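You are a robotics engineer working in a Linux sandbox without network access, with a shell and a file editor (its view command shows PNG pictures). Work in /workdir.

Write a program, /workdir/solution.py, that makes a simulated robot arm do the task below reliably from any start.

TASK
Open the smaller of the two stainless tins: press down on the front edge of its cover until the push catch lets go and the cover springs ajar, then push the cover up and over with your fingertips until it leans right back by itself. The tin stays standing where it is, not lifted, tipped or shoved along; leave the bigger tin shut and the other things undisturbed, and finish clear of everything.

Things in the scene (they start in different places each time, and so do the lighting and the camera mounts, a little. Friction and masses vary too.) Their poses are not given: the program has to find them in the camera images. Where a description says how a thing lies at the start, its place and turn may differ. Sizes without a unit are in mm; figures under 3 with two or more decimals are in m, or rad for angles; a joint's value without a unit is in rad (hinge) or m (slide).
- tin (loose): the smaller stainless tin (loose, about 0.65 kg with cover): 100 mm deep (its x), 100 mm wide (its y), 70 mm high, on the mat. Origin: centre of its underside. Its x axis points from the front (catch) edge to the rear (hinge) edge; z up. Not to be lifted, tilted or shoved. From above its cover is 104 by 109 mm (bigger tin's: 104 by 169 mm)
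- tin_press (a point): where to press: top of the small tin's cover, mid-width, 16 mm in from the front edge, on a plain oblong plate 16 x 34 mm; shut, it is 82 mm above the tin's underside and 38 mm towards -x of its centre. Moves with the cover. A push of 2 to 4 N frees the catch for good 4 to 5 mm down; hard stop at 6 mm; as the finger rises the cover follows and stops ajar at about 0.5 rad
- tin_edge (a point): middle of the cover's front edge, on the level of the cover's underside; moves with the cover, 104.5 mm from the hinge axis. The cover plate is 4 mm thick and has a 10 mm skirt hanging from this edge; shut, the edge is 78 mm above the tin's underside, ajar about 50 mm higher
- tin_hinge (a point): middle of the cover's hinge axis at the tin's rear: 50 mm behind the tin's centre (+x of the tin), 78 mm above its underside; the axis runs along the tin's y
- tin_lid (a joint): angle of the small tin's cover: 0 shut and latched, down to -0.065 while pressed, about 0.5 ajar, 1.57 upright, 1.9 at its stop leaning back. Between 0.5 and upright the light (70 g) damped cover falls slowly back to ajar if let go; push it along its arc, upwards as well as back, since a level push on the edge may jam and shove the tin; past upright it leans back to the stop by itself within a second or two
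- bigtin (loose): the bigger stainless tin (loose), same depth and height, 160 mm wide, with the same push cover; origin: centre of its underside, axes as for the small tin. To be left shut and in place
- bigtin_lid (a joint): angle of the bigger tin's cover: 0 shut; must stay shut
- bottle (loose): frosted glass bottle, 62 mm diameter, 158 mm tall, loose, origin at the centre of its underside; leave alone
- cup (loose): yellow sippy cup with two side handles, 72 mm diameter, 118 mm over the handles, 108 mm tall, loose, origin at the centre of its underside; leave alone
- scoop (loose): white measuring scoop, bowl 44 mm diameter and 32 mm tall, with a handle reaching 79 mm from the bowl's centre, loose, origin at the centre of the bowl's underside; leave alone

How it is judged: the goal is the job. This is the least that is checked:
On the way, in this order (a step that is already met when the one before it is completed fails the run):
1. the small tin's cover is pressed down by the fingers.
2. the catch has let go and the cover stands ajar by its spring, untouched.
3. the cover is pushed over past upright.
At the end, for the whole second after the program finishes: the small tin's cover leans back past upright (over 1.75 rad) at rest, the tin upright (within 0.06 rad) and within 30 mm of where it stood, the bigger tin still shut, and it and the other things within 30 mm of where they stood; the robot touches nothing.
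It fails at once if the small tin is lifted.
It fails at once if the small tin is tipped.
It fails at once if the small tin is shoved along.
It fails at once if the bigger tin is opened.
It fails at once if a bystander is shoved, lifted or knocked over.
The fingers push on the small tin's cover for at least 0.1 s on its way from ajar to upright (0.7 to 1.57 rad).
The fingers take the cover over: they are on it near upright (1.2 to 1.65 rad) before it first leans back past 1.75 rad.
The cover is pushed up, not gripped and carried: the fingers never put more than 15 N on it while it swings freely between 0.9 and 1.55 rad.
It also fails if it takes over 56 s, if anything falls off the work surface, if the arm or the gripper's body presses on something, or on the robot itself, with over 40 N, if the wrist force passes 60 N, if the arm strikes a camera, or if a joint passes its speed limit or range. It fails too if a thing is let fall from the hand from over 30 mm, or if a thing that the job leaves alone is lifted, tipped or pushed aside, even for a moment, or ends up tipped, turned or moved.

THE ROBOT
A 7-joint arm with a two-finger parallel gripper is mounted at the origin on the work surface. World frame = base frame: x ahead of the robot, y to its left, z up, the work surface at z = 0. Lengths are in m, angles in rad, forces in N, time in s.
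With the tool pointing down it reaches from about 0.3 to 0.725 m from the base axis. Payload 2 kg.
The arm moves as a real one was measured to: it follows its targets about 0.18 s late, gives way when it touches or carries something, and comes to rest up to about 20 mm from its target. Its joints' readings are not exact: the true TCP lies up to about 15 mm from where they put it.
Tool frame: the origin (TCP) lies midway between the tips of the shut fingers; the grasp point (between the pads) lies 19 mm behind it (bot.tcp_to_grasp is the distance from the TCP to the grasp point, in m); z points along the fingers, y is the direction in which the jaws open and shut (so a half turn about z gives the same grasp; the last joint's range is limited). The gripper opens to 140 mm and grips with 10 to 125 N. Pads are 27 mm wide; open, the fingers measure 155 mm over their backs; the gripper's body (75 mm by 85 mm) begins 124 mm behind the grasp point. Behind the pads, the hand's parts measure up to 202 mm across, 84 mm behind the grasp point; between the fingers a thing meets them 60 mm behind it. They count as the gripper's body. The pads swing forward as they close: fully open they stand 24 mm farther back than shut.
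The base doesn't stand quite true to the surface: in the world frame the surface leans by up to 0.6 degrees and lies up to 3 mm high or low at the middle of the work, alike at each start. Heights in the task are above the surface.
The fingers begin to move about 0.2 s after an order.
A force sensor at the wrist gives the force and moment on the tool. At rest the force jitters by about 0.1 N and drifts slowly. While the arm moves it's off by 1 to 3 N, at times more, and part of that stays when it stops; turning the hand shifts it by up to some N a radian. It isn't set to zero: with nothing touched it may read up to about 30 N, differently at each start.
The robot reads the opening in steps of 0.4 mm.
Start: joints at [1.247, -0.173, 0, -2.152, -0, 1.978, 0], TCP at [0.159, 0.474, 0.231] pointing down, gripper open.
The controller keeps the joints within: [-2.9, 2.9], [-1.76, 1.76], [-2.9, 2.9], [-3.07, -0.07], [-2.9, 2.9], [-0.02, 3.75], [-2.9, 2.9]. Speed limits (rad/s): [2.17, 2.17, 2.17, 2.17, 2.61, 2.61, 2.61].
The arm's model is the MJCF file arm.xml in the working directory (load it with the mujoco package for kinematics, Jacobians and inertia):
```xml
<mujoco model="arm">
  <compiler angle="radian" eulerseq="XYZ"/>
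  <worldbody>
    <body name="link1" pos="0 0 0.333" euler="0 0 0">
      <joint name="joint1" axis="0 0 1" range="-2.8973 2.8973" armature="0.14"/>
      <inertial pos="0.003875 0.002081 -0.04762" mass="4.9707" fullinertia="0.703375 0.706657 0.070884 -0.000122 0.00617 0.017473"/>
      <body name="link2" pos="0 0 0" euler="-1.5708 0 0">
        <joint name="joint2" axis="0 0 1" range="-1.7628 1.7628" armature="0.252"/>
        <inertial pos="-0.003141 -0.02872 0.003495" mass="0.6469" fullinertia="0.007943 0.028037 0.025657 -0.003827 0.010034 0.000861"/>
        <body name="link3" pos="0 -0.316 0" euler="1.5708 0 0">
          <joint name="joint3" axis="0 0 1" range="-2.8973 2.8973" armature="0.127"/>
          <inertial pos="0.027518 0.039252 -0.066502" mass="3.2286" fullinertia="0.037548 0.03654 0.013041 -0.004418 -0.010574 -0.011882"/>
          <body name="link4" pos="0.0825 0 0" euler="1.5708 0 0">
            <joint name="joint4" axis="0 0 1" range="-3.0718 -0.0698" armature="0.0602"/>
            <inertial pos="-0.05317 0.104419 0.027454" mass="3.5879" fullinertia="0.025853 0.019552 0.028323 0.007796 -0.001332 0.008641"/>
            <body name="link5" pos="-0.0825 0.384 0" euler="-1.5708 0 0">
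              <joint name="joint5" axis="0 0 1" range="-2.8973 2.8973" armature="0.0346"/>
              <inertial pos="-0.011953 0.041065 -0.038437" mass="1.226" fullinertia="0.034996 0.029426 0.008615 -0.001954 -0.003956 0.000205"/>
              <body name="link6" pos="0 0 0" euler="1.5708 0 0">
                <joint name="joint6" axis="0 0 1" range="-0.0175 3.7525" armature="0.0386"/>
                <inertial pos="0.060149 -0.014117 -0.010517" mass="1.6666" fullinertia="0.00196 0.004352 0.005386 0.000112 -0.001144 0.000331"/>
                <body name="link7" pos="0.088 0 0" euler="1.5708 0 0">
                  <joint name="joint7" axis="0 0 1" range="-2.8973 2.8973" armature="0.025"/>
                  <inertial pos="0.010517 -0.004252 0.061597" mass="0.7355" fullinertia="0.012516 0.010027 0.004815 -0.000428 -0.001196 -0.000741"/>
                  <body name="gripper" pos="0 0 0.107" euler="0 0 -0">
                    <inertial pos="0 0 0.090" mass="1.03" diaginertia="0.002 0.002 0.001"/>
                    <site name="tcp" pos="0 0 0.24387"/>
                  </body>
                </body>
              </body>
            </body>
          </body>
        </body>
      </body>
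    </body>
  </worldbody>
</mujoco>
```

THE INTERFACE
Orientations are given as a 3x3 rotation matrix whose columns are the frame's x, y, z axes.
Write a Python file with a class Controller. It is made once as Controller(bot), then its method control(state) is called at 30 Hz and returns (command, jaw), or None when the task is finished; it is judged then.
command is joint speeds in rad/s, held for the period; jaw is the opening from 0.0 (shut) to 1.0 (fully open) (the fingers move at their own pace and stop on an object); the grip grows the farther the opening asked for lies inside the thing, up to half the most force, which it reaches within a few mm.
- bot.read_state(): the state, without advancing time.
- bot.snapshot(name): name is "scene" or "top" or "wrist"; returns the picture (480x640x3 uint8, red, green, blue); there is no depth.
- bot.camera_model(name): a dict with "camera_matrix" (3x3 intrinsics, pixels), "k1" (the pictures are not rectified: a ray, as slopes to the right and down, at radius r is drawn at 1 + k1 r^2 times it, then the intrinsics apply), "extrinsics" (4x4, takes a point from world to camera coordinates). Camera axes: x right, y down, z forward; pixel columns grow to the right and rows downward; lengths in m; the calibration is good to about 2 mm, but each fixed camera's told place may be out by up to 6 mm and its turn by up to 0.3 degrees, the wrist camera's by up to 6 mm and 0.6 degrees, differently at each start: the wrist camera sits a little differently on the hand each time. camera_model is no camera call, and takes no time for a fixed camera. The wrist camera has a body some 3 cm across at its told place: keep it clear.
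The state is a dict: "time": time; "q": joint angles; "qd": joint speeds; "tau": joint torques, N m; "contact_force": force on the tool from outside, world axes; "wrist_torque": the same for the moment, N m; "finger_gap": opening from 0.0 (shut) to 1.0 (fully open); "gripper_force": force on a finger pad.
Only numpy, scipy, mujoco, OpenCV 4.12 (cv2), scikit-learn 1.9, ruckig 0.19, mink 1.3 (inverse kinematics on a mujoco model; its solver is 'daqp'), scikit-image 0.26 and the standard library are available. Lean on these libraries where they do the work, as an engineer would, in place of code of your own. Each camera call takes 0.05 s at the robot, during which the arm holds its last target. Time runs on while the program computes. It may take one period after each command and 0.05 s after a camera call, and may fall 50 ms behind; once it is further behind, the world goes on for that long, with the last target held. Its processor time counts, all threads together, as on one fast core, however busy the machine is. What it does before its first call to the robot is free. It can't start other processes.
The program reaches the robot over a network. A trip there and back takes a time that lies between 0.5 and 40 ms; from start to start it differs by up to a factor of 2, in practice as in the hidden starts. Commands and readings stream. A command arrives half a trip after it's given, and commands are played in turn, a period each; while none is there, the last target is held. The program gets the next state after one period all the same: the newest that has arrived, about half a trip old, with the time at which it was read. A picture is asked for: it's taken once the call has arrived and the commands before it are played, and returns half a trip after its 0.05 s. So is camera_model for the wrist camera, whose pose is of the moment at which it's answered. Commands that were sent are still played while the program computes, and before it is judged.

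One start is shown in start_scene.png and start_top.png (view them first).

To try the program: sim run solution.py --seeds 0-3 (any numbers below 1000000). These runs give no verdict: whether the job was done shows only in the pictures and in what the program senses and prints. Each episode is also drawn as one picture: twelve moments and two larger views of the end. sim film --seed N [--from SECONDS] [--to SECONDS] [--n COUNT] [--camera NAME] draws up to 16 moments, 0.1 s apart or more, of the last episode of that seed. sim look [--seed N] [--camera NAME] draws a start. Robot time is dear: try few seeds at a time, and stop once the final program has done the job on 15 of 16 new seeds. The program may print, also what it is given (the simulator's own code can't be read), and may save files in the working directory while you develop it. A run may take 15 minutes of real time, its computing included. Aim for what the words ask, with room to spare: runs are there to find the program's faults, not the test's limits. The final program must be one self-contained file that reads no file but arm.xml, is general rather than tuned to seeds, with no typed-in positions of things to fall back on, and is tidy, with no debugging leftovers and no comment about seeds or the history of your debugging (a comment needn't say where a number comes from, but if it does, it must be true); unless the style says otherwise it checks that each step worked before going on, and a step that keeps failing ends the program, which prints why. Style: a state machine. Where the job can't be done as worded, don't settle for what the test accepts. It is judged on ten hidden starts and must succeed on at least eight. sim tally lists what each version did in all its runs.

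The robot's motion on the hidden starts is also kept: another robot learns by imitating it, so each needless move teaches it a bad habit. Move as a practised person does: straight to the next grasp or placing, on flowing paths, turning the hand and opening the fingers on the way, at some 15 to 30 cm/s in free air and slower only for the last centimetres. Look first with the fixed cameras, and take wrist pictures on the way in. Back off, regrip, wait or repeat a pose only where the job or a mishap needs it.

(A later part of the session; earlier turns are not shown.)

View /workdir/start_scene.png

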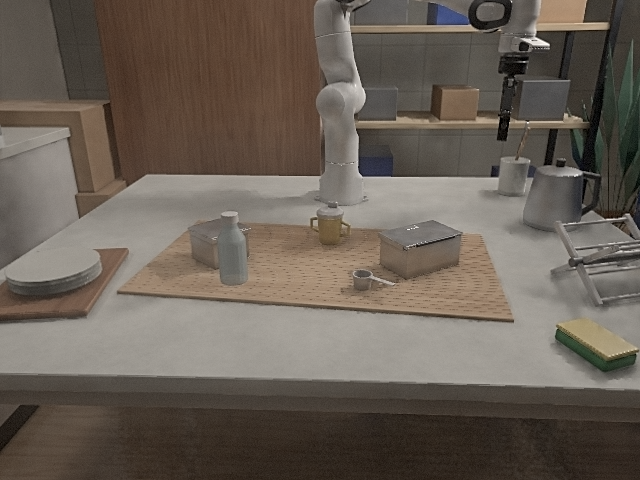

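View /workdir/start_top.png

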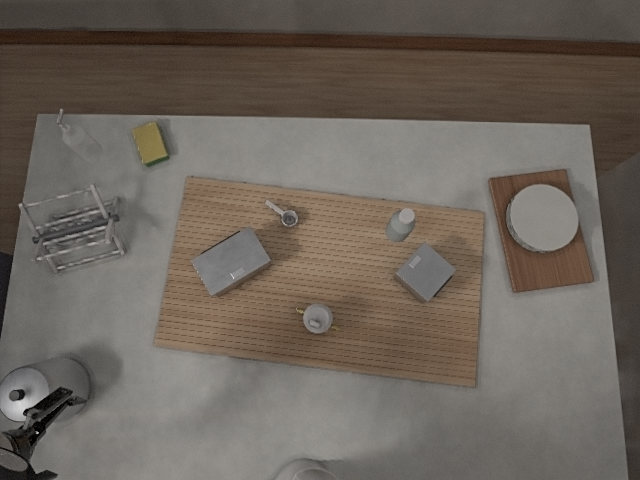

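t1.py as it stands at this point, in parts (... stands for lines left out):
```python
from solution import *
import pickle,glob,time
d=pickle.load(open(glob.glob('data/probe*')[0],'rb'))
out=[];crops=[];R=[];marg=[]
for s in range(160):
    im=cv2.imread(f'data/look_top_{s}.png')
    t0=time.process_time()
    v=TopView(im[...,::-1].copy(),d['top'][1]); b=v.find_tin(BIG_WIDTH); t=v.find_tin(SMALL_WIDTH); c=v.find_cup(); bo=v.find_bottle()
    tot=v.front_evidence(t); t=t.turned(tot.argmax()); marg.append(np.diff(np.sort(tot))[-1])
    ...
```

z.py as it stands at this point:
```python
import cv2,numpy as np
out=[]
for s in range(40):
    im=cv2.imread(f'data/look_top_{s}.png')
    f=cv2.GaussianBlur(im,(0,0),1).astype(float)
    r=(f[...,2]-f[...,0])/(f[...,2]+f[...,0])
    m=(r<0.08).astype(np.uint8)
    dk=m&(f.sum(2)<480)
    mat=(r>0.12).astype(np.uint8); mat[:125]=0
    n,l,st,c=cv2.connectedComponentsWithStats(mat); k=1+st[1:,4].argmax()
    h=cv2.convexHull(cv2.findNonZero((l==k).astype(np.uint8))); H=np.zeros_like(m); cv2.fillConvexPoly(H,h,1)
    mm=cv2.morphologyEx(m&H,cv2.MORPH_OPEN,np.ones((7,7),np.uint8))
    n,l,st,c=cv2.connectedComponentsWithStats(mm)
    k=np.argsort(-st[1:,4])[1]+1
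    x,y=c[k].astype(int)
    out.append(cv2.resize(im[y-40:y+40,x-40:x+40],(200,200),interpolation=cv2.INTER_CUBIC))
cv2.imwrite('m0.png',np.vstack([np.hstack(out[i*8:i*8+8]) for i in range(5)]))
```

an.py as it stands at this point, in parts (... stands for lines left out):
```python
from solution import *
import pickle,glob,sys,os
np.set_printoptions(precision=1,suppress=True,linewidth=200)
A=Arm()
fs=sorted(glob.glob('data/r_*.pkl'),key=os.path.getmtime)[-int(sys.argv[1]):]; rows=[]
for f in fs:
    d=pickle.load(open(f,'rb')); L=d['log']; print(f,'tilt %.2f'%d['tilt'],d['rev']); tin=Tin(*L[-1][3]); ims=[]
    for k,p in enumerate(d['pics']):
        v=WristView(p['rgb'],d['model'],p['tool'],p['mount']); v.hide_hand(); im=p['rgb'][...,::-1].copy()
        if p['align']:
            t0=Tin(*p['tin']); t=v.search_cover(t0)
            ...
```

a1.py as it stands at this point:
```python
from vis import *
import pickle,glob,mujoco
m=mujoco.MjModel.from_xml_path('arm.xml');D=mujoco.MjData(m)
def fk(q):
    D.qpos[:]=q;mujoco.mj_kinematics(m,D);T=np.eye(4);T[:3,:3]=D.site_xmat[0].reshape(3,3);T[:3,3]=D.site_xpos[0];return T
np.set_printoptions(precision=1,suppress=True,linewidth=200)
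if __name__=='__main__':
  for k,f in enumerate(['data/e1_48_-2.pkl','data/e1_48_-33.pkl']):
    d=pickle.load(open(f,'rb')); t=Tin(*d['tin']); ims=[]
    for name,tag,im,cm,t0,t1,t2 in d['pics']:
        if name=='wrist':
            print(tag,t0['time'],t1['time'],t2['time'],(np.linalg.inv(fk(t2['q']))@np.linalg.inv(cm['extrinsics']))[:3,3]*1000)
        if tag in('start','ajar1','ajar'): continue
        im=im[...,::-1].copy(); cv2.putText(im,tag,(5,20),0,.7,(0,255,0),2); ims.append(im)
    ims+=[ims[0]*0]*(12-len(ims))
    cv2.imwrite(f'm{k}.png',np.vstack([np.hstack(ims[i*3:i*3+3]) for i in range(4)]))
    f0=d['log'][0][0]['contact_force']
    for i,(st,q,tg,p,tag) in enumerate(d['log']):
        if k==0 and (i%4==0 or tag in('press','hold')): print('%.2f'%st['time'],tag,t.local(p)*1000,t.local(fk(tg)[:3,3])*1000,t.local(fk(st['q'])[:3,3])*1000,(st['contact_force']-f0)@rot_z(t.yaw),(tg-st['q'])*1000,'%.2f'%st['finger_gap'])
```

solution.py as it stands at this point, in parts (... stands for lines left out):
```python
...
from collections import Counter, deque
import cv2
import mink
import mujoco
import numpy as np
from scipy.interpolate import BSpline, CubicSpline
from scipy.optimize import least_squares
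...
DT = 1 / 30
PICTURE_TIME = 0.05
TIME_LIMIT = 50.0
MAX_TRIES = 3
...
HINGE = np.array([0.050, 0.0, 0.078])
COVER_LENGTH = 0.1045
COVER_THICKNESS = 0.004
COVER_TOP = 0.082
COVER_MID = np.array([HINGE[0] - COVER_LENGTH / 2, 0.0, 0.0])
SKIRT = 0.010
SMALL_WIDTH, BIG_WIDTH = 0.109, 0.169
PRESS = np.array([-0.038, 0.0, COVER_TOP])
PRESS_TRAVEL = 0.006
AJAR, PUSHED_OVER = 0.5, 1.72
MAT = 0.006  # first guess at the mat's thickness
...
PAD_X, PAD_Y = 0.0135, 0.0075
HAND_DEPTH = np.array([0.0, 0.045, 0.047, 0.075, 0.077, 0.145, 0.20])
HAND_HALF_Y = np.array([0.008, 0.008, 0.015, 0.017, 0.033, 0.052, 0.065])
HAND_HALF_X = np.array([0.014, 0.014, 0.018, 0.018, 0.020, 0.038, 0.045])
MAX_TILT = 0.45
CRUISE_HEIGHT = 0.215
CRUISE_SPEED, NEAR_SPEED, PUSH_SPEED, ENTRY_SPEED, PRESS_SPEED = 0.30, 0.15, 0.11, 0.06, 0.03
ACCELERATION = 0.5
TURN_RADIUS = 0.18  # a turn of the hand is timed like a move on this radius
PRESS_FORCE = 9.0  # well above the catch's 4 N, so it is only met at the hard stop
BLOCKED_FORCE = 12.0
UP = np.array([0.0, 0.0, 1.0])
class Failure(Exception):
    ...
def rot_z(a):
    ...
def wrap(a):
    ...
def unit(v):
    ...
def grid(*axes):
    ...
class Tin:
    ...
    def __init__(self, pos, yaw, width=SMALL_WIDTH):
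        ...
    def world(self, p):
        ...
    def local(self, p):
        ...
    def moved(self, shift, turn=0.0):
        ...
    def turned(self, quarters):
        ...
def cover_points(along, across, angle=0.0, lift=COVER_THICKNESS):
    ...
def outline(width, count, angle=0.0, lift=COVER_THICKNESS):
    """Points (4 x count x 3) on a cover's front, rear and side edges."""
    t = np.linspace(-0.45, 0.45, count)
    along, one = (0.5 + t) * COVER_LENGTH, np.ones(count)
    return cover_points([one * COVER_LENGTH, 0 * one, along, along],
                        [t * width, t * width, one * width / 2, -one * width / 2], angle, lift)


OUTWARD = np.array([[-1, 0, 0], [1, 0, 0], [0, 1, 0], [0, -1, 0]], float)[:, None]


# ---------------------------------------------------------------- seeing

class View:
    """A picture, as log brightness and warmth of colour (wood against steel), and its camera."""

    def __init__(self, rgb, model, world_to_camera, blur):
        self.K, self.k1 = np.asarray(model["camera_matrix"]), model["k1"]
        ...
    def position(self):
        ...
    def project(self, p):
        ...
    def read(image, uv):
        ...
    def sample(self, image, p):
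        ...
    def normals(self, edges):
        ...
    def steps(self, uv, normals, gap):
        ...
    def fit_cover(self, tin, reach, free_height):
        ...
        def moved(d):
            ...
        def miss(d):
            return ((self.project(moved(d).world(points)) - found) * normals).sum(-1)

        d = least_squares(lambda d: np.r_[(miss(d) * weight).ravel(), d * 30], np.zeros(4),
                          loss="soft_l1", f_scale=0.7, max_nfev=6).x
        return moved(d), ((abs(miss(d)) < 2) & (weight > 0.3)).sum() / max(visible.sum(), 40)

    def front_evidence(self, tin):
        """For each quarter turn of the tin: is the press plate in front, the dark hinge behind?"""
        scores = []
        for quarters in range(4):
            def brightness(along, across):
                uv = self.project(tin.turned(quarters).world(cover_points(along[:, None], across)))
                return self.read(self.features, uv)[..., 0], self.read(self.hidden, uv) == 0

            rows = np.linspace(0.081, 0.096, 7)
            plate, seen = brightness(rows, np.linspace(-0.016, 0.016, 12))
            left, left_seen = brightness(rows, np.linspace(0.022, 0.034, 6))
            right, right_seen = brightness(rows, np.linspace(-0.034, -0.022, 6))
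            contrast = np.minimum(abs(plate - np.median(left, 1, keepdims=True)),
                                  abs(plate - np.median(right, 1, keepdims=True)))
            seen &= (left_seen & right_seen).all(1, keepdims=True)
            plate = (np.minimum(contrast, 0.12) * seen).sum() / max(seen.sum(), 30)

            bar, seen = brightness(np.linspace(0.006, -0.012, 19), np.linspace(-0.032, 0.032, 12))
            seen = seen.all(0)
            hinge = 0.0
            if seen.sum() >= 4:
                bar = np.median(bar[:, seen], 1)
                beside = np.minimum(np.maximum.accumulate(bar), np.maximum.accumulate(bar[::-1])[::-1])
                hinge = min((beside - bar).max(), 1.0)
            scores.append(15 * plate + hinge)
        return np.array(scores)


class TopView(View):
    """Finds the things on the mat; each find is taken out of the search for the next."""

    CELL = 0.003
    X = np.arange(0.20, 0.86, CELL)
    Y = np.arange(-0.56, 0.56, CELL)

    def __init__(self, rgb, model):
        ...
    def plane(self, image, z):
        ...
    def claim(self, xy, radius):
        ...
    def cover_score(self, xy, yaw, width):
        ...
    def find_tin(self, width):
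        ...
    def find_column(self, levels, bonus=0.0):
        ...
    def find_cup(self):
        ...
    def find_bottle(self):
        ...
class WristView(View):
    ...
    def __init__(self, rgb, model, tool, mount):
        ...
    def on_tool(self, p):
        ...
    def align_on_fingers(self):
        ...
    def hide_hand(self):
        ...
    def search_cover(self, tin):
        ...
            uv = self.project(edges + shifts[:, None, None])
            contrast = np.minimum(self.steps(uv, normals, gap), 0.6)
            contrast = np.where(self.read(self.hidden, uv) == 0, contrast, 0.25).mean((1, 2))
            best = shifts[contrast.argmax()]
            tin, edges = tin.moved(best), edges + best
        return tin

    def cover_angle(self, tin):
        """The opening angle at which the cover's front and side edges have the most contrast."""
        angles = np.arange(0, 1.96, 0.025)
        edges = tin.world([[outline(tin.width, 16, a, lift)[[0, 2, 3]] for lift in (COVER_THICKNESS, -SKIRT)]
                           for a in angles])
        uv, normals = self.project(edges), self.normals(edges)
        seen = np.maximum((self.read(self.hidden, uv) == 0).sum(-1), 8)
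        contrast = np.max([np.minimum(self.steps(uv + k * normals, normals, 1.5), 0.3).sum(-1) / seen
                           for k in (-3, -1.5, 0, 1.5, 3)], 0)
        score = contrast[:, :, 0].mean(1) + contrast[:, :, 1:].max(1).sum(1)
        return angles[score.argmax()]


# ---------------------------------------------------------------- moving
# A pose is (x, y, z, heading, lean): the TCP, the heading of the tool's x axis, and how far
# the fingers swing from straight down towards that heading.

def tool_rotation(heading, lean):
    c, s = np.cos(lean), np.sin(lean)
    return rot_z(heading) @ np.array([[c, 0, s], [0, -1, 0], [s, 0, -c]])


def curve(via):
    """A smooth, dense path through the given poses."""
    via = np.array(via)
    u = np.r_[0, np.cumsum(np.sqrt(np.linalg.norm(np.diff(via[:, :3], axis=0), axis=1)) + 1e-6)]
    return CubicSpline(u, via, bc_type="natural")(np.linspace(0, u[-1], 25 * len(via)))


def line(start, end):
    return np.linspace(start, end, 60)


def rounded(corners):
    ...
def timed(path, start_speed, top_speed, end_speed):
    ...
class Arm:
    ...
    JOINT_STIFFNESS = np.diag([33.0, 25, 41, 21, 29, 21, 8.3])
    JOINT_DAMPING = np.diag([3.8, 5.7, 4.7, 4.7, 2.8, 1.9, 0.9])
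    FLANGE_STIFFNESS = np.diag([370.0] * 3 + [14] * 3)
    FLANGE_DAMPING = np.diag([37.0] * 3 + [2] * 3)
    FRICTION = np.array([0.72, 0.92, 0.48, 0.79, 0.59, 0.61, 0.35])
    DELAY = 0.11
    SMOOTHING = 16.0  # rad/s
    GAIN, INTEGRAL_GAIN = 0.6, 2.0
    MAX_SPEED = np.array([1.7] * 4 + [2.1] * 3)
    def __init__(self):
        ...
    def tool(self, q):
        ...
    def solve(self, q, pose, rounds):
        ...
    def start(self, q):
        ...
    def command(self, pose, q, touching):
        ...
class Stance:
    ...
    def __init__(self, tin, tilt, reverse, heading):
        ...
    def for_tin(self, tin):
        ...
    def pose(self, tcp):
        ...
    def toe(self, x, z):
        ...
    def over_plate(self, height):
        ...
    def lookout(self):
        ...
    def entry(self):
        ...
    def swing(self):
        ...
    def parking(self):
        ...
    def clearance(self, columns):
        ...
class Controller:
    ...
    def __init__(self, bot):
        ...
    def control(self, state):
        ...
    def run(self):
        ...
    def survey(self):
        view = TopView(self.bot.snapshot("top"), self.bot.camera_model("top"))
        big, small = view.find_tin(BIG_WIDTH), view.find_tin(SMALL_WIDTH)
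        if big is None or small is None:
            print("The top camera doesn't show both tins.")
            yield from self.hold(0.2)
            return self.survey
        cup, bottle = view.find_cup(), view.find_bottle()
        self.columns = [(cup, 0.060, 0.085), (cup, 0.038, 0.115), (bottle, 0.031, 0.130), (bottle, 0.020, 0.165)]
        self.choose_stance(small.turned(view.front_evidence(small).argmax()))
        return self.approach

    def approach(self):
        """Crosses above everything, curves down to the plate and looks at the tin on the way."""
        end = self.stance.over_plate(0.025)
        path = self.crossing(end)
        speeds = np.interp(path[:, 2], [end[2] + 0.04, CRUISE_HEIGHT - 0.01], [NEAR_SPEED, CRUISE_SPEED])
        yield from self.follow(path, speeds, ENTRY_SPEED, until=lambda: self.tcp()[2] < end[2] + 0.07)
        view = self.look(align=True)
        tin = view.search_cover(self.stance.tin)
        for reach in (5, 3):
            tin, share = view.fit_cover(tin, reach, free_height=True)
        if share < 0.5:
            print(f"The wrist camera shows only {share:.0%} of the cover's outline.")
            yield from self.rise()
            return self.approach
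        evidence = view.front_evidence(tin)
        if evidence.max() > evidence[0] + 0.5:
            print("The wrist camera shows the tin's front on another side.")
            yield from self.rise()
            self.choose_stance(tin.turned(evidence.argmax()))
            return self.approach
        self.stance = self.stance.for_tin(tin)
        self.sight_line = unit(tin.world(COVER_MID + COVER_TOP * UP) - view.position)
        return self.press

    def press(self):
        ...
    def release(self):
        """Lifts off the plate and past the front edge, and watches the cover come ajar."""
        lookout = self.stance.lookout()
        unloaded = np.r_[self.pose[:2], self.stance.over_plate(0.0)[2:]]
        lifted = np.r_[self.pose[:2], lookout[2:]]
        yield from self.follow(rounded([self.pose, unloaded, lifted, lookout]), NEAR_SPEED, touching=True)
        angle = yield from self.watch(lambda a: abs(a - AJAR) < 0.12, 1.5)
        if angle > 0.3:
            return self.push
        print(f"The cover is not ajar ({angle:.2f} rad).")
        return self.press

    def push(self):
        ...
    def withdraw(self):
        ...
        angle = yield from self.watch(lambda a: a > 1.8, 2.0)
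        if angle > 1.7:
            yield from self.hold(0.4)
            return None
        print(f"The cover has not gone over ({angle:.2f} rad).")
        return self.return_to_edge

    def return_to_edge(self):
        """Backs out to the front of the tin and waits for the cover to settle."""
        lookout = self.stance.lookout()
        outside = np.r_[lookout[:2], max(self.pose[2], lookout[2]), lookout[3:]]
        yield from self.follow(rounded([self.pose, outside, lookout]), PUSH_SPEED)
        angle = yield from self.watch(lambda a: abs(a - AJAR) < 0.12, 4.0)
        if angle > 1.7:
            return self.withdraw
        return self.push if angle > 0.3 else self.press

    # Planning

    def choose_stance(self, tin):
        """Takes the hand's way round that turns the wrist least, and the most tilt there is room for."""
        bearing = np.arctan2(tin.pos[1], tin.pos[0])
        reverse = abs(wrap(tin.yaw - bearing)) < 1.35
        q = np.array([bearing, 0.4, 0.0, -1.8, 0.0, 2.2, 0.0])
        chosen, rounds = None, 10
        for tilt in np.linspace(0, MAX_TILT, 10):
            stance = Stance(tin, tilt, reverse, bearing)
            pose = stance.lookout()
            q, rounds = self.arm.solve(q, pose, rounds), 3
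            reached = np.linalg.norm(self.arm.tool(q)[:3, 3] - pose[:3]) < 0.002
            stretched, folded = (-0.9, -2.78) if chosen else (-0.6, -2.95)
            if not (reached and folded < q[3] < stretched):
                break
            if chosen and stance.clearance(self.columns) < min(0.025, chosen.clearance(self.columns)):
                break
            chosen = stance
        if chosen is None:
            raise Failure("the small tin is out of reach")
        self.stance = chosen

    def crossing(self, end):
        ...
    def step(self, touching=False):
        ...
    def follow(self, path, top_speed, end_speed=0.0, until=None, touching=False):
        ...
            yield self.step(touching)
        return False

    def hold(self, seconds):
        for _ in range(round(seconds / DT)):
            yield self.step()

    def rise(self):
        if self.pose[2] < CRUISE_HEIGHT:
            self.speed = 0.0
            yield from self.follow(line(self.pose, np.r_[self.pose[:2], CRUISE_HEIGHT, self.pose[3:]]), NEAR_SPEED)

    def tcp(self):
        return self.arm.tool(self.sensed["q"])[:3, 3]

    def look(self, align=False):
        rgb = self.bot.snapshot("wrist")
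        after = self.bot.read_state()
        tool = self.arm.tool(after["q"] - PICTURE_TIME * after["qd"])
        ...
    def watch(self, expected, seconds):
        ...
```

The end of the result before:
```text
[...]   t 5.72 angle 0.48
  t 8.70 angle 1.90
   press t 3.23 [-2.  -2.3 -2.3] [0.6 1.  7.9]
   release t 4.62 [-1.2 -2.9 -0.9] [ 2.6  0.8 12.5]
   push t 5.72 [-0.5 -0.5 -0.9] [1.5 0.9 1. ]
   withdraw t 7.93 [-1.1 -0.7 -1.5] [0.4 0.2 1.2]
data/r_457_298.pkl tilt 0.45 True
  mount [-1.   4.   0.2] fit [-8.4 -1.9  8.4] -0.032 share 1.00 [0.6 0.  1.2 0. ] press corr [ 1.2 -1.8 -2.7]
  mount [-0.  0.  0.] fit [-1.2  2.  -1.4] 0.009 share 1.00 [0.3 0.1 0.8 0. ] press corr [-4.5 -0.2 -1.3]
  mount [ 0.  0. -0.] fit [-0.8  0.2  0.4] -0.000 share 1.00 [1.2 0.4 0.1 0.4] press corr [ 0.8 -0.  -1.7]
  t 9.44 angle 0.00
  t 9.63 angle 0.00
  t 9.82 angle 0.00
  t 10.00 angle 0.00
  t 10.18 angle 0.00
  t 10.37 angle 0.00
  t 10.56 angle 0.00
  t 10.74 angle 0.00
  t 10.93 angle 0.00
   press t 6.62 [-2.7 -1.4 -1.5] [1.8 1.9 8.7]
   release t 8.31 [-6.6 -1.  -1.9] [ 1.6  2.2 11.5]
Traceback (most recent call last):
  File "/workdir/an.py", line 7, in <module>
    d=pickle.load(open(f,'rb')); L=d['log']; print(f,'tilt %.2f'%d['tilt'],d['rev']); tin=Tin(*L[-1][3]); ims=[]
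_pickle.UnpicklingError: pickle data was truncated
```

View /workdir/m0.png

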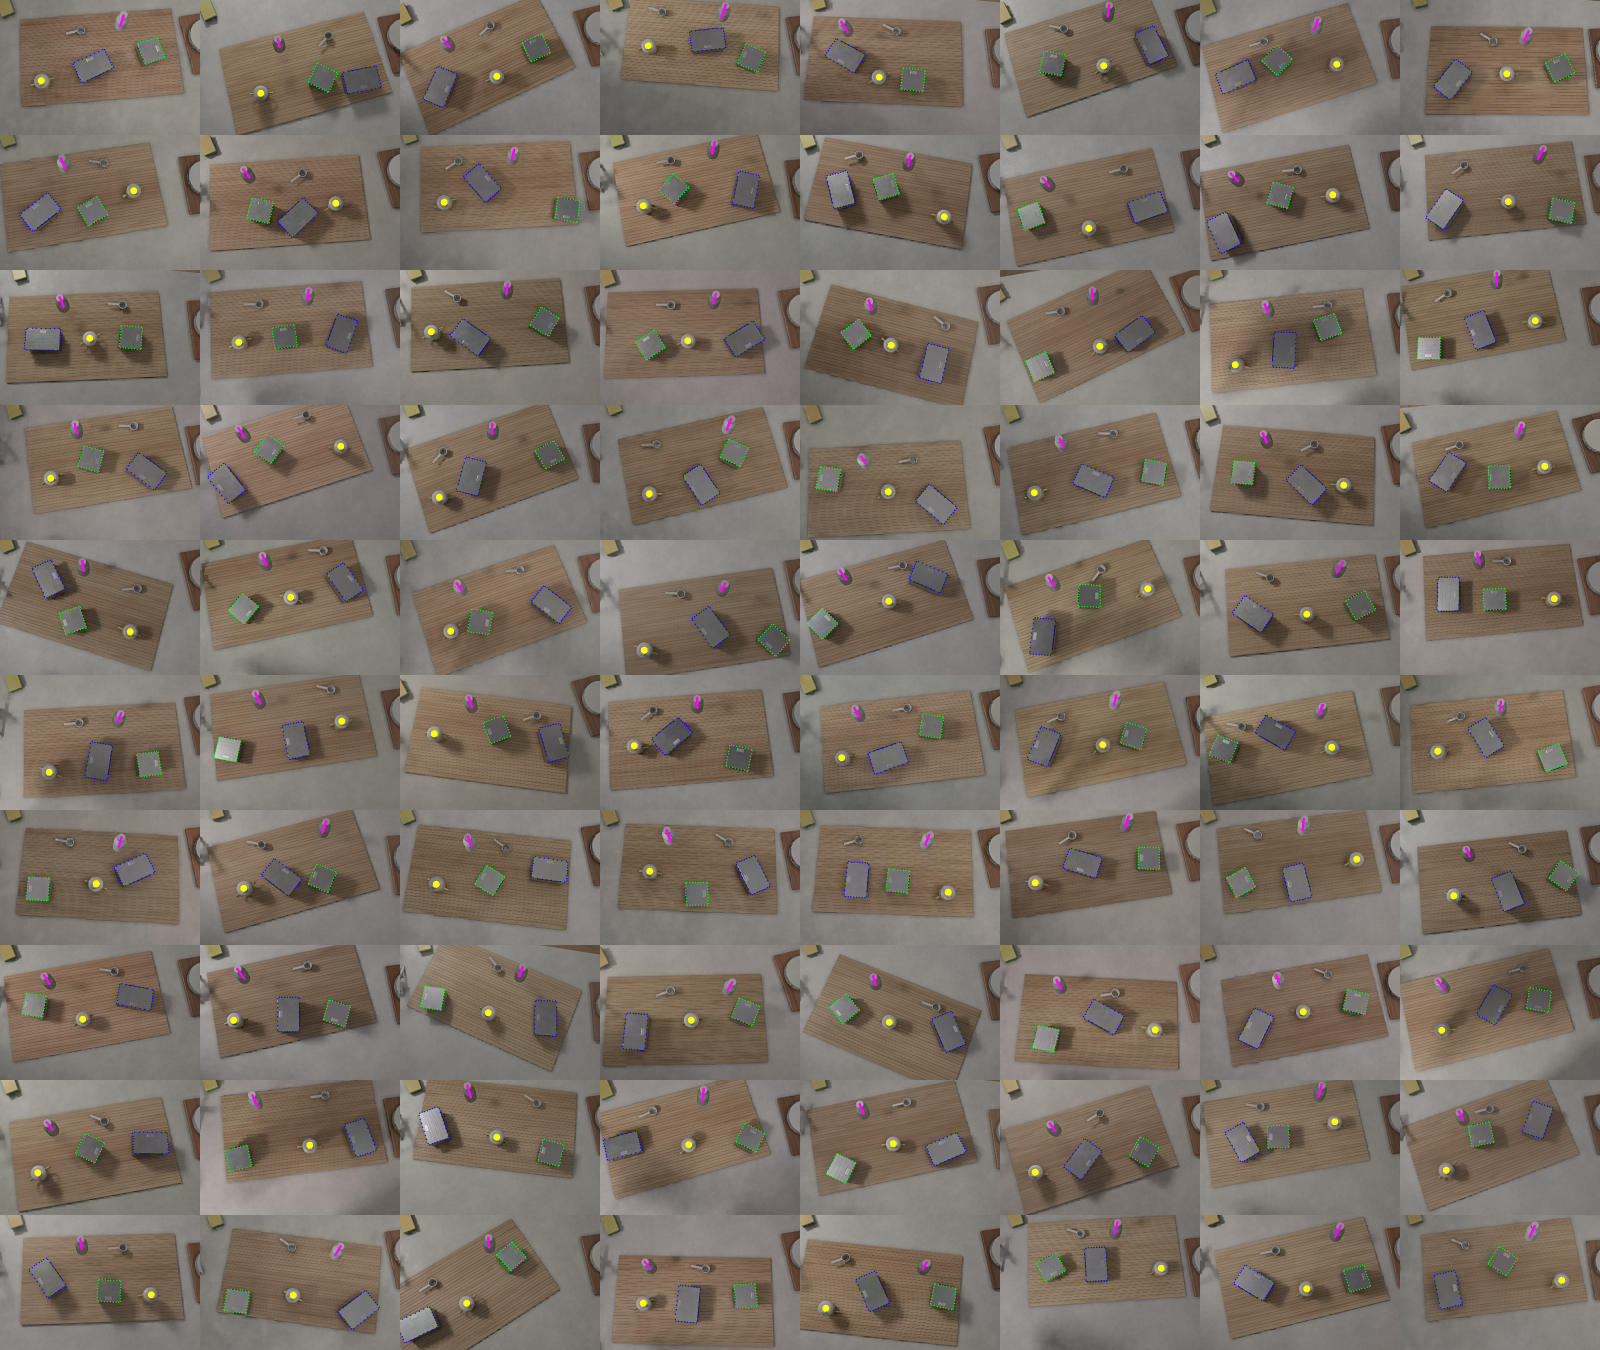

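```bash
cd /workdir; rm data/r_473_13.pkl; python an.py 3 >/dev/null; python - <<'E'
import pickle,cv2,numpy as np
d=pickle.load(open('data/r_457_298.pkl','rb'))
cv2.imwrite('m1.png',np.vstack([np.hstack([d['pics'][k]['rgb'][...,::-1] for k in r]) for r in((0,1),(2,3))]))
E
sim film --seed 159 --from 2.4 --to 7 --n 12 --camera wrist
```

View /workdir/m0.png

View /workdir/m1.png

View /workdir/pics/film_11_159.png

```text
picture: /workdir/pics/part_0_159.png
```

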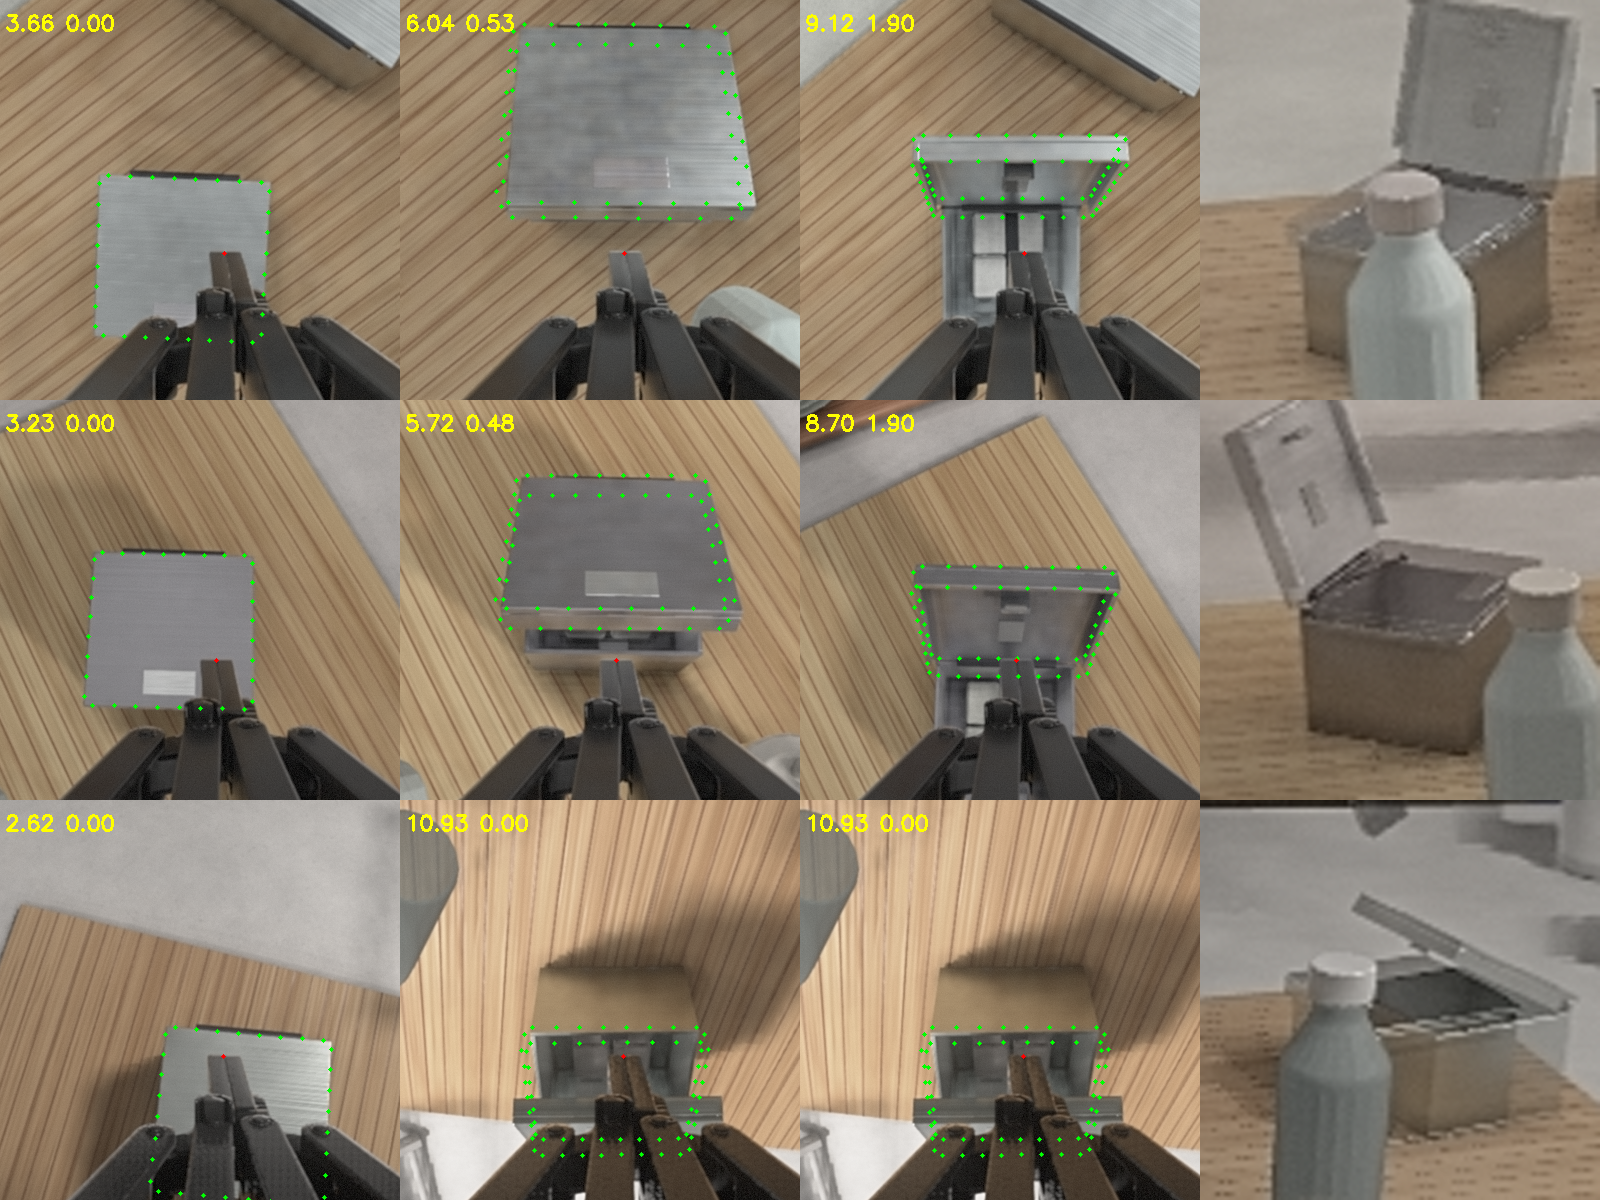

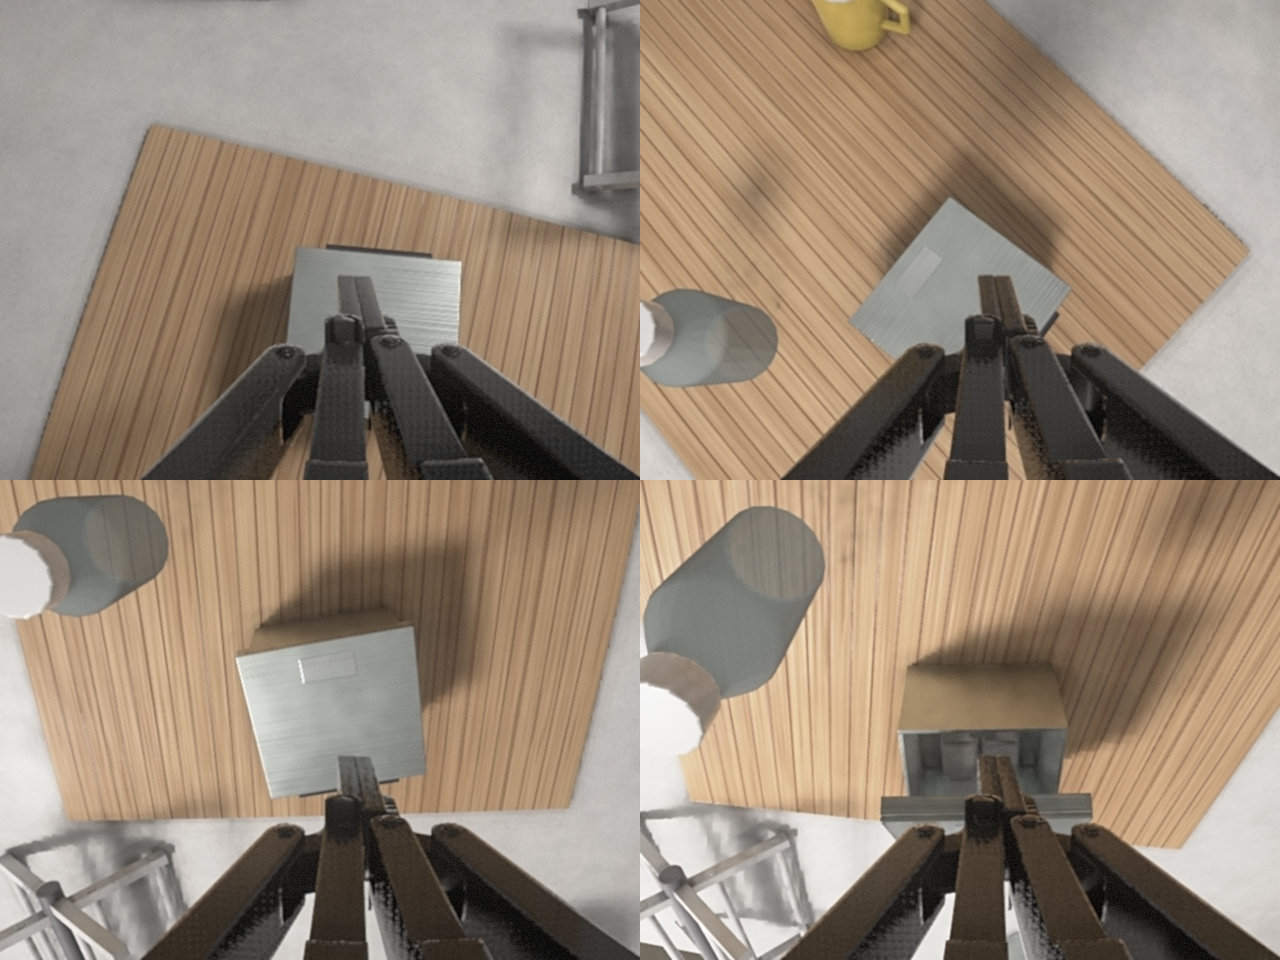

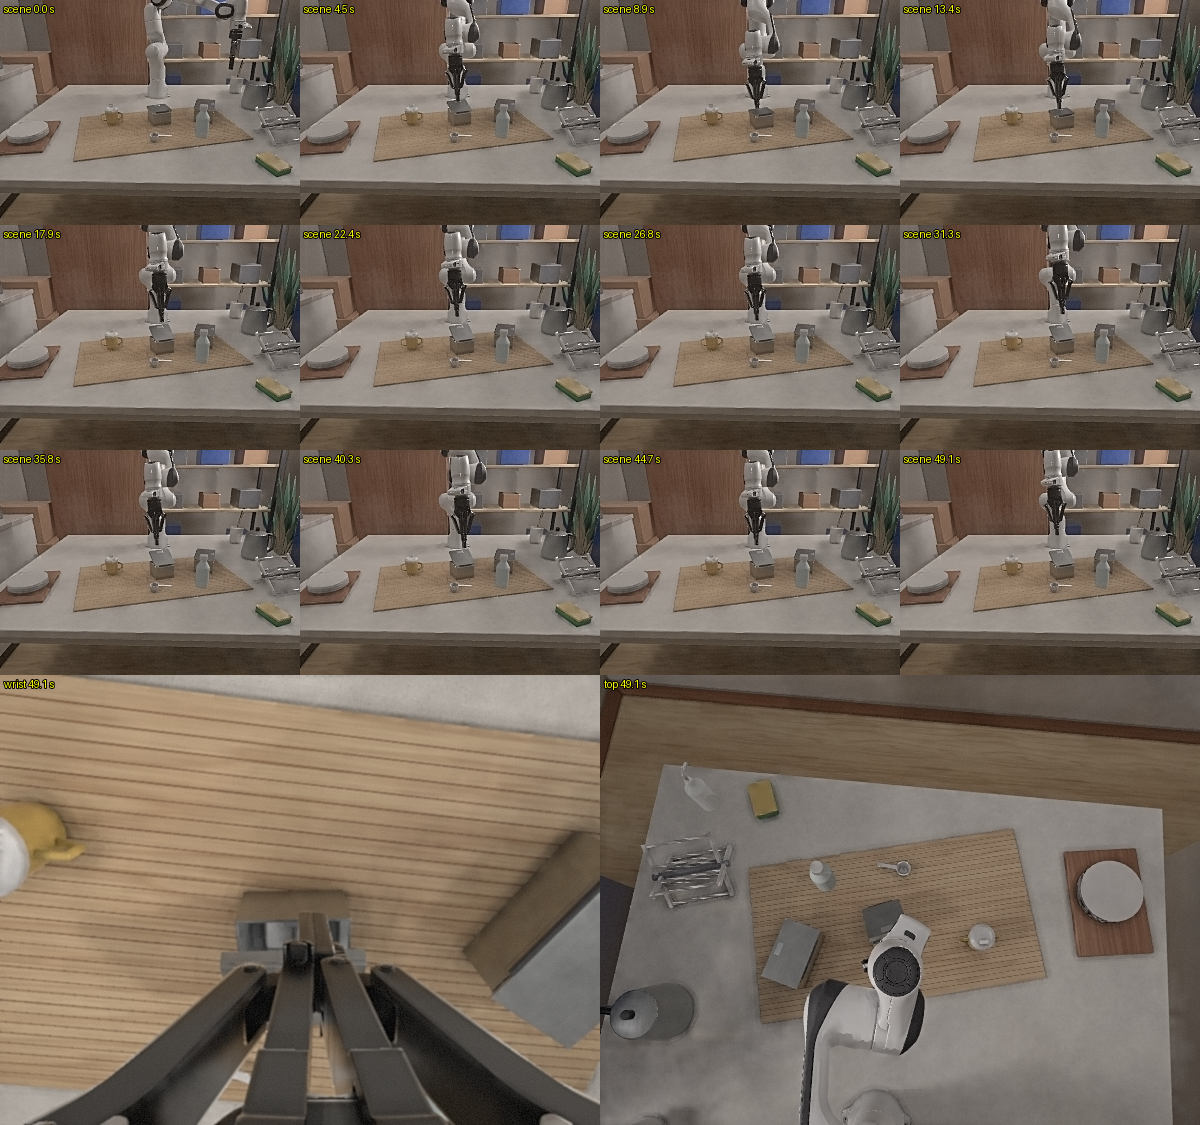

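```bash
cd /workdir; python - <<'E'
s=open('solution.py').read()
a=s.index('    def front_evidence('); b=s.index('class TopView')
s=s[:a]+'''    def front_evidence(self, tin):
        """For each quarter turn of the tin: is the press plate in front, the dark hinge behind?"""
        scores = []
        for quarters in range(4):
            def brightness(along, across):
                uv = self.project(tin.turned(quarters).world(cover_points(along[:, None], across)))
                return np.ma.array(self.read(self.features, uv)[..., 0], mask=self.read(self.hidden, uv) > 0)

            # The plate breaks the smooth run of brightness across the cover.
            rows, across = np.linspace(0.079, 0.098, 9), np.linspace(-0.017, 0.017, 14)
            beside = np.linspace(0.021, 0.029, 5)
            left, right = (brightness(rows, side * beside).mean(1, keepdims=True) for side in (1, -1))
            smooth = (left + right) / 2 + (left - right) * across / (2 * beside.mean())
            contrast = np.minimum(abs(brightness(rows, across) - smooth), 0.12)
            plate = contrast.filled(0).sum() / max(contrast.count(), 40)

            # The hinge is a dark bar that stops short of the corners.
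            rows, ends = np.linspace(0.002, -0.008, 11), np.linspace(0.040, 0.048, 4)
            bar = brightness(rows, np.linspace(-0.030, 0.030, 12)).mean(1)
            darker = np.ma.array([brightness(rows, side * ends).mean(1) - bar for side in (1, -1)]).min(0)
            scores.append(15 * plate + 2 * np.clip(darker.filled(0).max(), 0, 0.6))
        return np.array(scores)


'''+s[b:]
a=s.index('    def cover_angle('); b=s.index('# ---------------------------------------------------------------- moving')
s=s[:a]+'''    def cover_angle(self, tin):
        """The opening angle whose edges, the cover's and the uncovered rim's, best explain the picture."""
        angles = np.arange(0, 1.96, 0.04)
        half = tin.width / 2
        edges, boxes = [], []
        for angle in angles:
            top, skirt = (outline(tin.width, 12, angle, lift)[[0, 2, 3]] for lift in (COVER_THICKNESS, -SKIRT))
            corners = cover_points(COVER_LENGTH, [[half], [-half]], angle, np.linspace(-SKIRT, COVER_THICKNESS, 12))
            edges.append(np.concatenate([top, skirt, corners, RIM]))
            along, across, lift = grid([0, COVER_LENGTH], [-half, half], [-SKIRT, COVER_THICKNESS]).T
            boxes.append(cover_points(along, across, angle, lift))
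        edges = tin.world(edges)
        uv, normals = self.project(edges), self.normals(edges)
        weight = np.linalg.norm(uv[..., -1:, :] - uv[..., :1, :], axis=-1) * (self.read(self.hidden, uv) == 0)
        for k, box in enumerate(self.project(tin.world(boxes))):
            hull = cv2.convexHull(np.float32(box))
            weight[k, -3:] *= [[cv2.pointPolygonTest(hull, p, False) < 0 for p in rim] for rim in uv[k, -3:].tolist()]
        best = np.full(len(angles), -np.inf)
        for shift in grid(np.linspace(-6, 6, 5), np.linspace(-4, 4, 3)):
            # A true edge shows at both gaps; the mat's fine grooves don't.
            step = np.minimum(self.steps(uv + shift, normals, 2.0), self.steps(uv + shift, normals, 4.5))
            gain = ((np.minimum(step, 0.3) - 0.1) * weight).sum(-1)
            sides = np.maximum(gain[:, 1:3], gain[:, 4:6]).sum(1)
            best = np.maximum(best, sides + gain[:, [0, 3, 6, 7, 8, 9, 10]].sum(1))
        self.dbg=best
        return angles[best.argmax()]


'''+s[b:]
s=s.replace('''float)[:, None]
''','''float)[:, None]
RIM = np.linspace([[-0.05, -0.045, 0.07], [-0.045, 0.05, 0.07], [-0.045, -0.05, 0.07]],
                  [[-0.05, 0.045, 0.07], [0.045, 0.05, 0.07], [0.045, -0.05, 0.07]], 12, axis=1)
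''',1)
open('solution.py','w').write(s)
E
cp data/layouts.pkl data/labels.pkl
cat > t3.py <<'E'
from solution import *
import pickle,glob,sys,time
np.set_printoptions(precision=2,suppress=True,linewidth=200)
if 'top' in sys.argv:
  d=pickle.load(open(glob.glob('data/probe*')[0],'rb')); M=[]
  for s,l in enumerate(pickle.load(open('data/labels.pkl','rb'))):
    v=TopView(cv2.imread(f'data/look_top_{s}.png')[...,::-1].copy(),d['top'][1]); v.find_tin(BIG_WIDTH); t=v.find_tin(SMALL_WIDTH)
    e=np.roll(v.front_evidence(t),-round((l[1]-t.yaw)/(np.pi/2))); M.append(e[0]-e[1:].max())
    if M[-1]<.55:print(s,e)
  print(np.percentile(M,[0,5,50]))
def ang(v,t,tag):
    c=time.process_time();a=v.cover_angle(t);c=time.process_time()-c;b=getattr(v,'dbg',np.zeros(49));A=np.arange(0,1.96,.04)
    print('  ',tag,'%.2f'%a,'shut %.0f ajar %.0f mid %.0f open %.0f'%(b[A<.15].max(),b[(A>.38)&(A<.62)].max(),b[(A>.7)&(A<1.6)].max(),b[A>1.75].max()),'%.0fms'%(c*1e3))
for f in sorted(glob.glob('data/r_*.pkl')):
    d=pickle.load(open(f,'rb')); tin=Tin(*d['log'][-1][3]); print(f,d['rev'],'%.2f'%d['tilt'])
    for p in d['pics'][:5]:
        v=WristView(p['rgb'],d['model'],p['tool'],p['mount']); v.hide_hand()
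        if p['align']:
            t=v.search_cover(tin)
            for r in (5,3): t,sh=v.fit_cover(t,r,True)
            c=time.process_time();print('   front',v.front_evidence(t),'%.3f'%(time.process_time()-c));ang(v,t,'shut')
        else: ang(v,tin,'%.2f'%p['t'])
if 'top' in sys.argv:
  arm=Arm()
  for f in ['data/e1_48_-2.pkl','data/e1_48_-33.pkl']:
    d=pickle.load(open(f,'rb')); t0=Tin(*d['tin']); print(f)
    for name,tag,im,cm,s0,s1,s2 in d['pics']:
        if name!='wrist': continue
        if tag=='start': m=np.linalg.inv(cm['extrinsics']@arm.tool(s2['q'])); continue
        v=WristView(im,cm,arm.tool(s1['q']-.05*s1['qd']),m)
        if tag=='high': m=v.align_on_fingers()
        v.hide_hand()
        if tag=='moving':
            t0=v.search_cover(t0)
            for r in (5,3): t0,sh=v.fit_cover(t0,r,True)
            print('   front',v.front_evidence(t0))
        if tag!='high':ang(v,t0,tag)
E
OMP_NUM_THREADS=1 python t3.py top
```

```text
13 [0.86 0.1  0.32 0.13]
65 [0.99 0.18 0.7  0.33]
133 [0.9  0.26 0.1  0.4 ]
153 [0.63 0.1  0.18 0.09]
[0.28 0.63 1.48]
data/r_457_298.pkl True 0.45
   front [1.03 1.17 0.28 0.15] 0.005
   shut 0.12 shut 387 ajar 333 mid 237 open -134 18ms
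   front [1.87 0.17 0.   0.41] 0.005
   shut 0.12 shut 1152 ajar 952 mid -114 open -208 15ms
   front [1.36 0.2  0.53 0.34] 0.004
   shut 0.24 shut 1065 ajar 271 mid 249 open 195 15ms
   9.44 0.52 shut 733 ajar 823 mid 617 open 617 16ms
   9.63 0.52 shut 722 ajar 840 mid 615 open 615 15ms
data/r_565_-202.pkl False 0.45
   front [1.   0.06 0.96 0.19] 0.004
   shut 0.04 shut 1004 ajar 290 mid 111 open -247 15ms
   5.72 0.48 shut 670 ajar 1652 mid 324 open 188 15ms
   8.70 1.92 shut 125 ajar 138 mid 111 open 1178 15ms
data/r_609_-204.pkl False 0.15
   front [1.18 0.04 0.22 0.56] 0.005
   shut 0.12 shut 621 ajar 439 mid 184 open -388 16ms
   6.04 0.52 shut 239 ajar 1385 mid 184 open -62 16ms
   9.12 1.88 shut 263 ajar 190 mid 475 open 1579 16ms
data/e1_48_-2.pkl
   front [1.2  0.11 0.12 0.38]
   moving 0.12 shut 595 ajar 430 mid 104 open -438 16ms
   low 0.08 shut 783 ajar 266 mid -53 open -740 16ms
   pressed 0.00 shut 851 ajar 137 mid -52 open -251 16ms
   ajar0 0.32 shut 319 ajar 1041 mid 7 open -233 16ms
   ajar1 0.48 shut 760 ajar 1431 mid 458 open 300 16ms
   ajar2 0.48 shut 754 ajar 1444 mid 429 open 260 15ms
   over 1.92 shut 69 ajar 71 mid 84 open 1003 16ms
   end0 1.92 shut 170 ajar 163 mid 383 open 933 15ms
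   end1 1.92 shut 178 ajar 184 mid 394 open 1174 15ms
data/e1_48_-33.pkl
   front [0.9  0.17 0.56 0.3 ]
   moving 0.00 shut 957 ajar -167 mid -13 open -57 16ms
   low 0.04 shut 641 ajar -411 mid -286 open -295 16ms
   pressed 0.00 shut 246 ajar -120 mid -146 open -146 17ms
   ajar0 0.20 shut 197 ajar 161 mid 161 open 161 17ms
   ajar1 0.08 shut 164 ajar 66 mid 66 open 66 17ms
   ajar2 0.24 shut 127 ajar 133 mid 133 open 133 17ms
   over 1.92 shut 394 ajar 68 mid 953 open 1212 17ms
   end0 1.88 shut 264 ajar -40 mid 572 open 941 16ms
   end1 1.92 shut 338 ajar -39 mid 618 open 787 16ms
```

```bash
cd /workdir; python - <<'E'
s=open('solution.py').read()
s=s.replace("angles = np.arange(0, 1.96, 0.04)","angles = np.r_[0, np.arange(0.28, 1.96, 0.04)]")
s=s.replace("cv2.pointPolygonTest(hull, p, False) < 0","cv2.pointPolygonTest(hull, p, True) < -6")
s=s.replace("""        self.choose_stance(small.turned(view.front_evidence(small).argmax()))
""","""        self.choose_front(small, view.front_evidence(small))
""")
s=s.replace("""        evidence = view.front_evidence(tin)
        if evidence.max() > evidence[0] + 0.5:""","""        evidence = self.evidence + view.front_evidence(tin)
        if evidence.max() > evidence[0] + 0.3:""").replace("self.choose_stance(tin.turned(evidence.argmax()))","self.choose_front(tin, evidence)")
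s=s.replace("""    def choose_stance(self, tin):""","""    def choose_front(self, tin, evidence):
        self.evidence = np.roll(evidence, -evidence.argmax())
        self.choose_stance(tin.turned(evidence.argmax()))

    def choose_stance(self, tin):""")
s=s.replace("""        print(f"The cover is not ajar ({angle:.2f} rad).")
        return self.press
""","""        print(f"The cover is not ajar ({angle:.2f} rad).")
        return self.return_to_plate
""").replace("return self.push if angle > 0.3 else self.press","return self.push if angle > 0.3 else self.return_to_plate")
s=s.replace("""    def return_to_edge(self):""",'''    def return_to_plate(self):
        """Goes back over the plate, high enough to pass a cover that has come ajar after all."""
        above = self.stance.over_plate(0.08)
        lifted = np.r_[self.pose[:2], above[2:]]
        yield from self.follow(rounded([self.pose, lifted, above, self.stance.over_plate(0.06)]), NEAR_SPEED)
        return self.press

    def return_to_edge(self):''')
a=s.index("    def rise(self):"); b=s.index("    def tcp(self):")
s=s[:a]+'''    def rise(self):
        self.speed = 0.0
        top = np.r_[self.pose[:2], max(self.pose[2] + 0.01, CRUISE_HEIGHT), self.pose[3:]]
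        yield from self.follow(line(self.pose, top), NEAR_SPEED)
        yield from self.hold(0.2)

'''+s[b:]
open('solution.py','w').write(s)
E
sed -i 's/A=np.arange(0,1.96,.04)/A=np.r_[0,np.arange(.28,1.96,.04)]/' t3.py; OMP_NUM_THREADS=1 python t3.py top | grep -v front
python - <<'E'
from solution import *
import pickle
o=[]
for f in ['data/r_457_298.pkl','data/r_565_-202.pkl','data/r_609_-204.pkl']:
    d=pickle.load(open(f,'rb'));p=d['pics'][0];v=WristView(p['rgb'],d['model'],p['tool'],p['mount']); v.hide_hand();im=p['rgb'][...,::-1].copy()
    cv2.drawContours(im,cv2.findContours(v.hidden,cv2.RETR_LIST,cv2.CHAIN_APPROX_NONE)[0],-1,(0,255,0),1);o.append(im[150:,80:600])
cv2.imwrite('m0.png',np.hstack(o))
E
```

View /workdir/m0.png

```text
13 [0.86 0.1  0.32 0.13]
65 [0.99 0.18 0.7  0.33]
133 [0.9  0.26 0.1  0.4 ]
153 [0.63 0.1  0.18 0.09]
[0.28 0.63 1.48]
data/r_457_298.pkl True 0.45
   shut 0.00 shut 385 ajar 333 mid 237 open -134 14ms
   shut 0.00 shut 1092 ajar 952 mid -102 open -208 14ms
   shut 0.00 shut 1056 ajar 271 mid 249 open 196 13ms
   9.44 0.48 shut 325 ajar 796 mid 617 open 617 14ms
   9.63 0.48 shut 333 ajar 821 mid 615 open 615 13ms
data/r_565_-202.pkl False 0.45
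   shut 0.00 shut 1000 ajar 303 mid 111 open -247 13ms
   5.72 0.48 shut 670 ajar 1634 mid 351 open 215 14ms
   8.70 1.92 shut 117 ajar 138 mid 109 open 1178 14ms
data/r_609_-204.pkl False 0.15
   shut 0.28 shut 565 ajar 439 mid 184 open -372 13ms
   6.04 0.52 shut 239 ajar 1243 mid 184 open -62 14ms
   9.12 1.88 shut 263 ajar 190 mid 426 open 1530 13ms
data/e1_48_-2.pkl
   moving 0.00 shut 568 ajar 430 mid 104 open -438 13ms
   low 0.00 shut 782 ajar 266 mid -53 open -740 12ms
   pressed 0.00 shut 851 ajar 137 mid -32 open -251 13ms
   ajar0 0.32 shut 187 ajar 1063 mid 7 open -216 13ms
   ajar1 0.48 shut 324 ajar 1431 mid 458 open 328 14ms
   ajar2 0.48 shut 311 ajar 1386 mid 429 open 288 13ms
   over 1.92 shut 67 ajar 71 mid 84 open 1003 13ms
   end0 1.92 shut 168 ajar 163 mid 332 open 933 13ms
   end1 1.92 shut 163 ajar 184 mid 343 open 1174 13ms
data/e1_48_-33.pkl
   moving 0.00 shut 957 ajar -146 mid -13 open -52 13ms
   low 0.00 shut 633 ajar -411 mid -286 open -295 13ms
   pressed 0.00 shut 246 ajar -108 mid -146 open -146 13ms
   ajar0 0.28 shut -158 ajar 161 mid 161 open 161 13ms
   ajar1 0.28 shut 26 ajar 66 mid 66 open 66 13ms
   ajar2 0.28 shut -20 ajar 133 mid 133 open 133 13ms
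   over 1.92 shut 350 ajar 92 mid 956 open 1145 13ms
   end0 1.88 shut 216 ajar -22 mid 598 open 889 13ms
   end1 1.92 shut 127 ajar -86 mid 584 open 739 13ms
```

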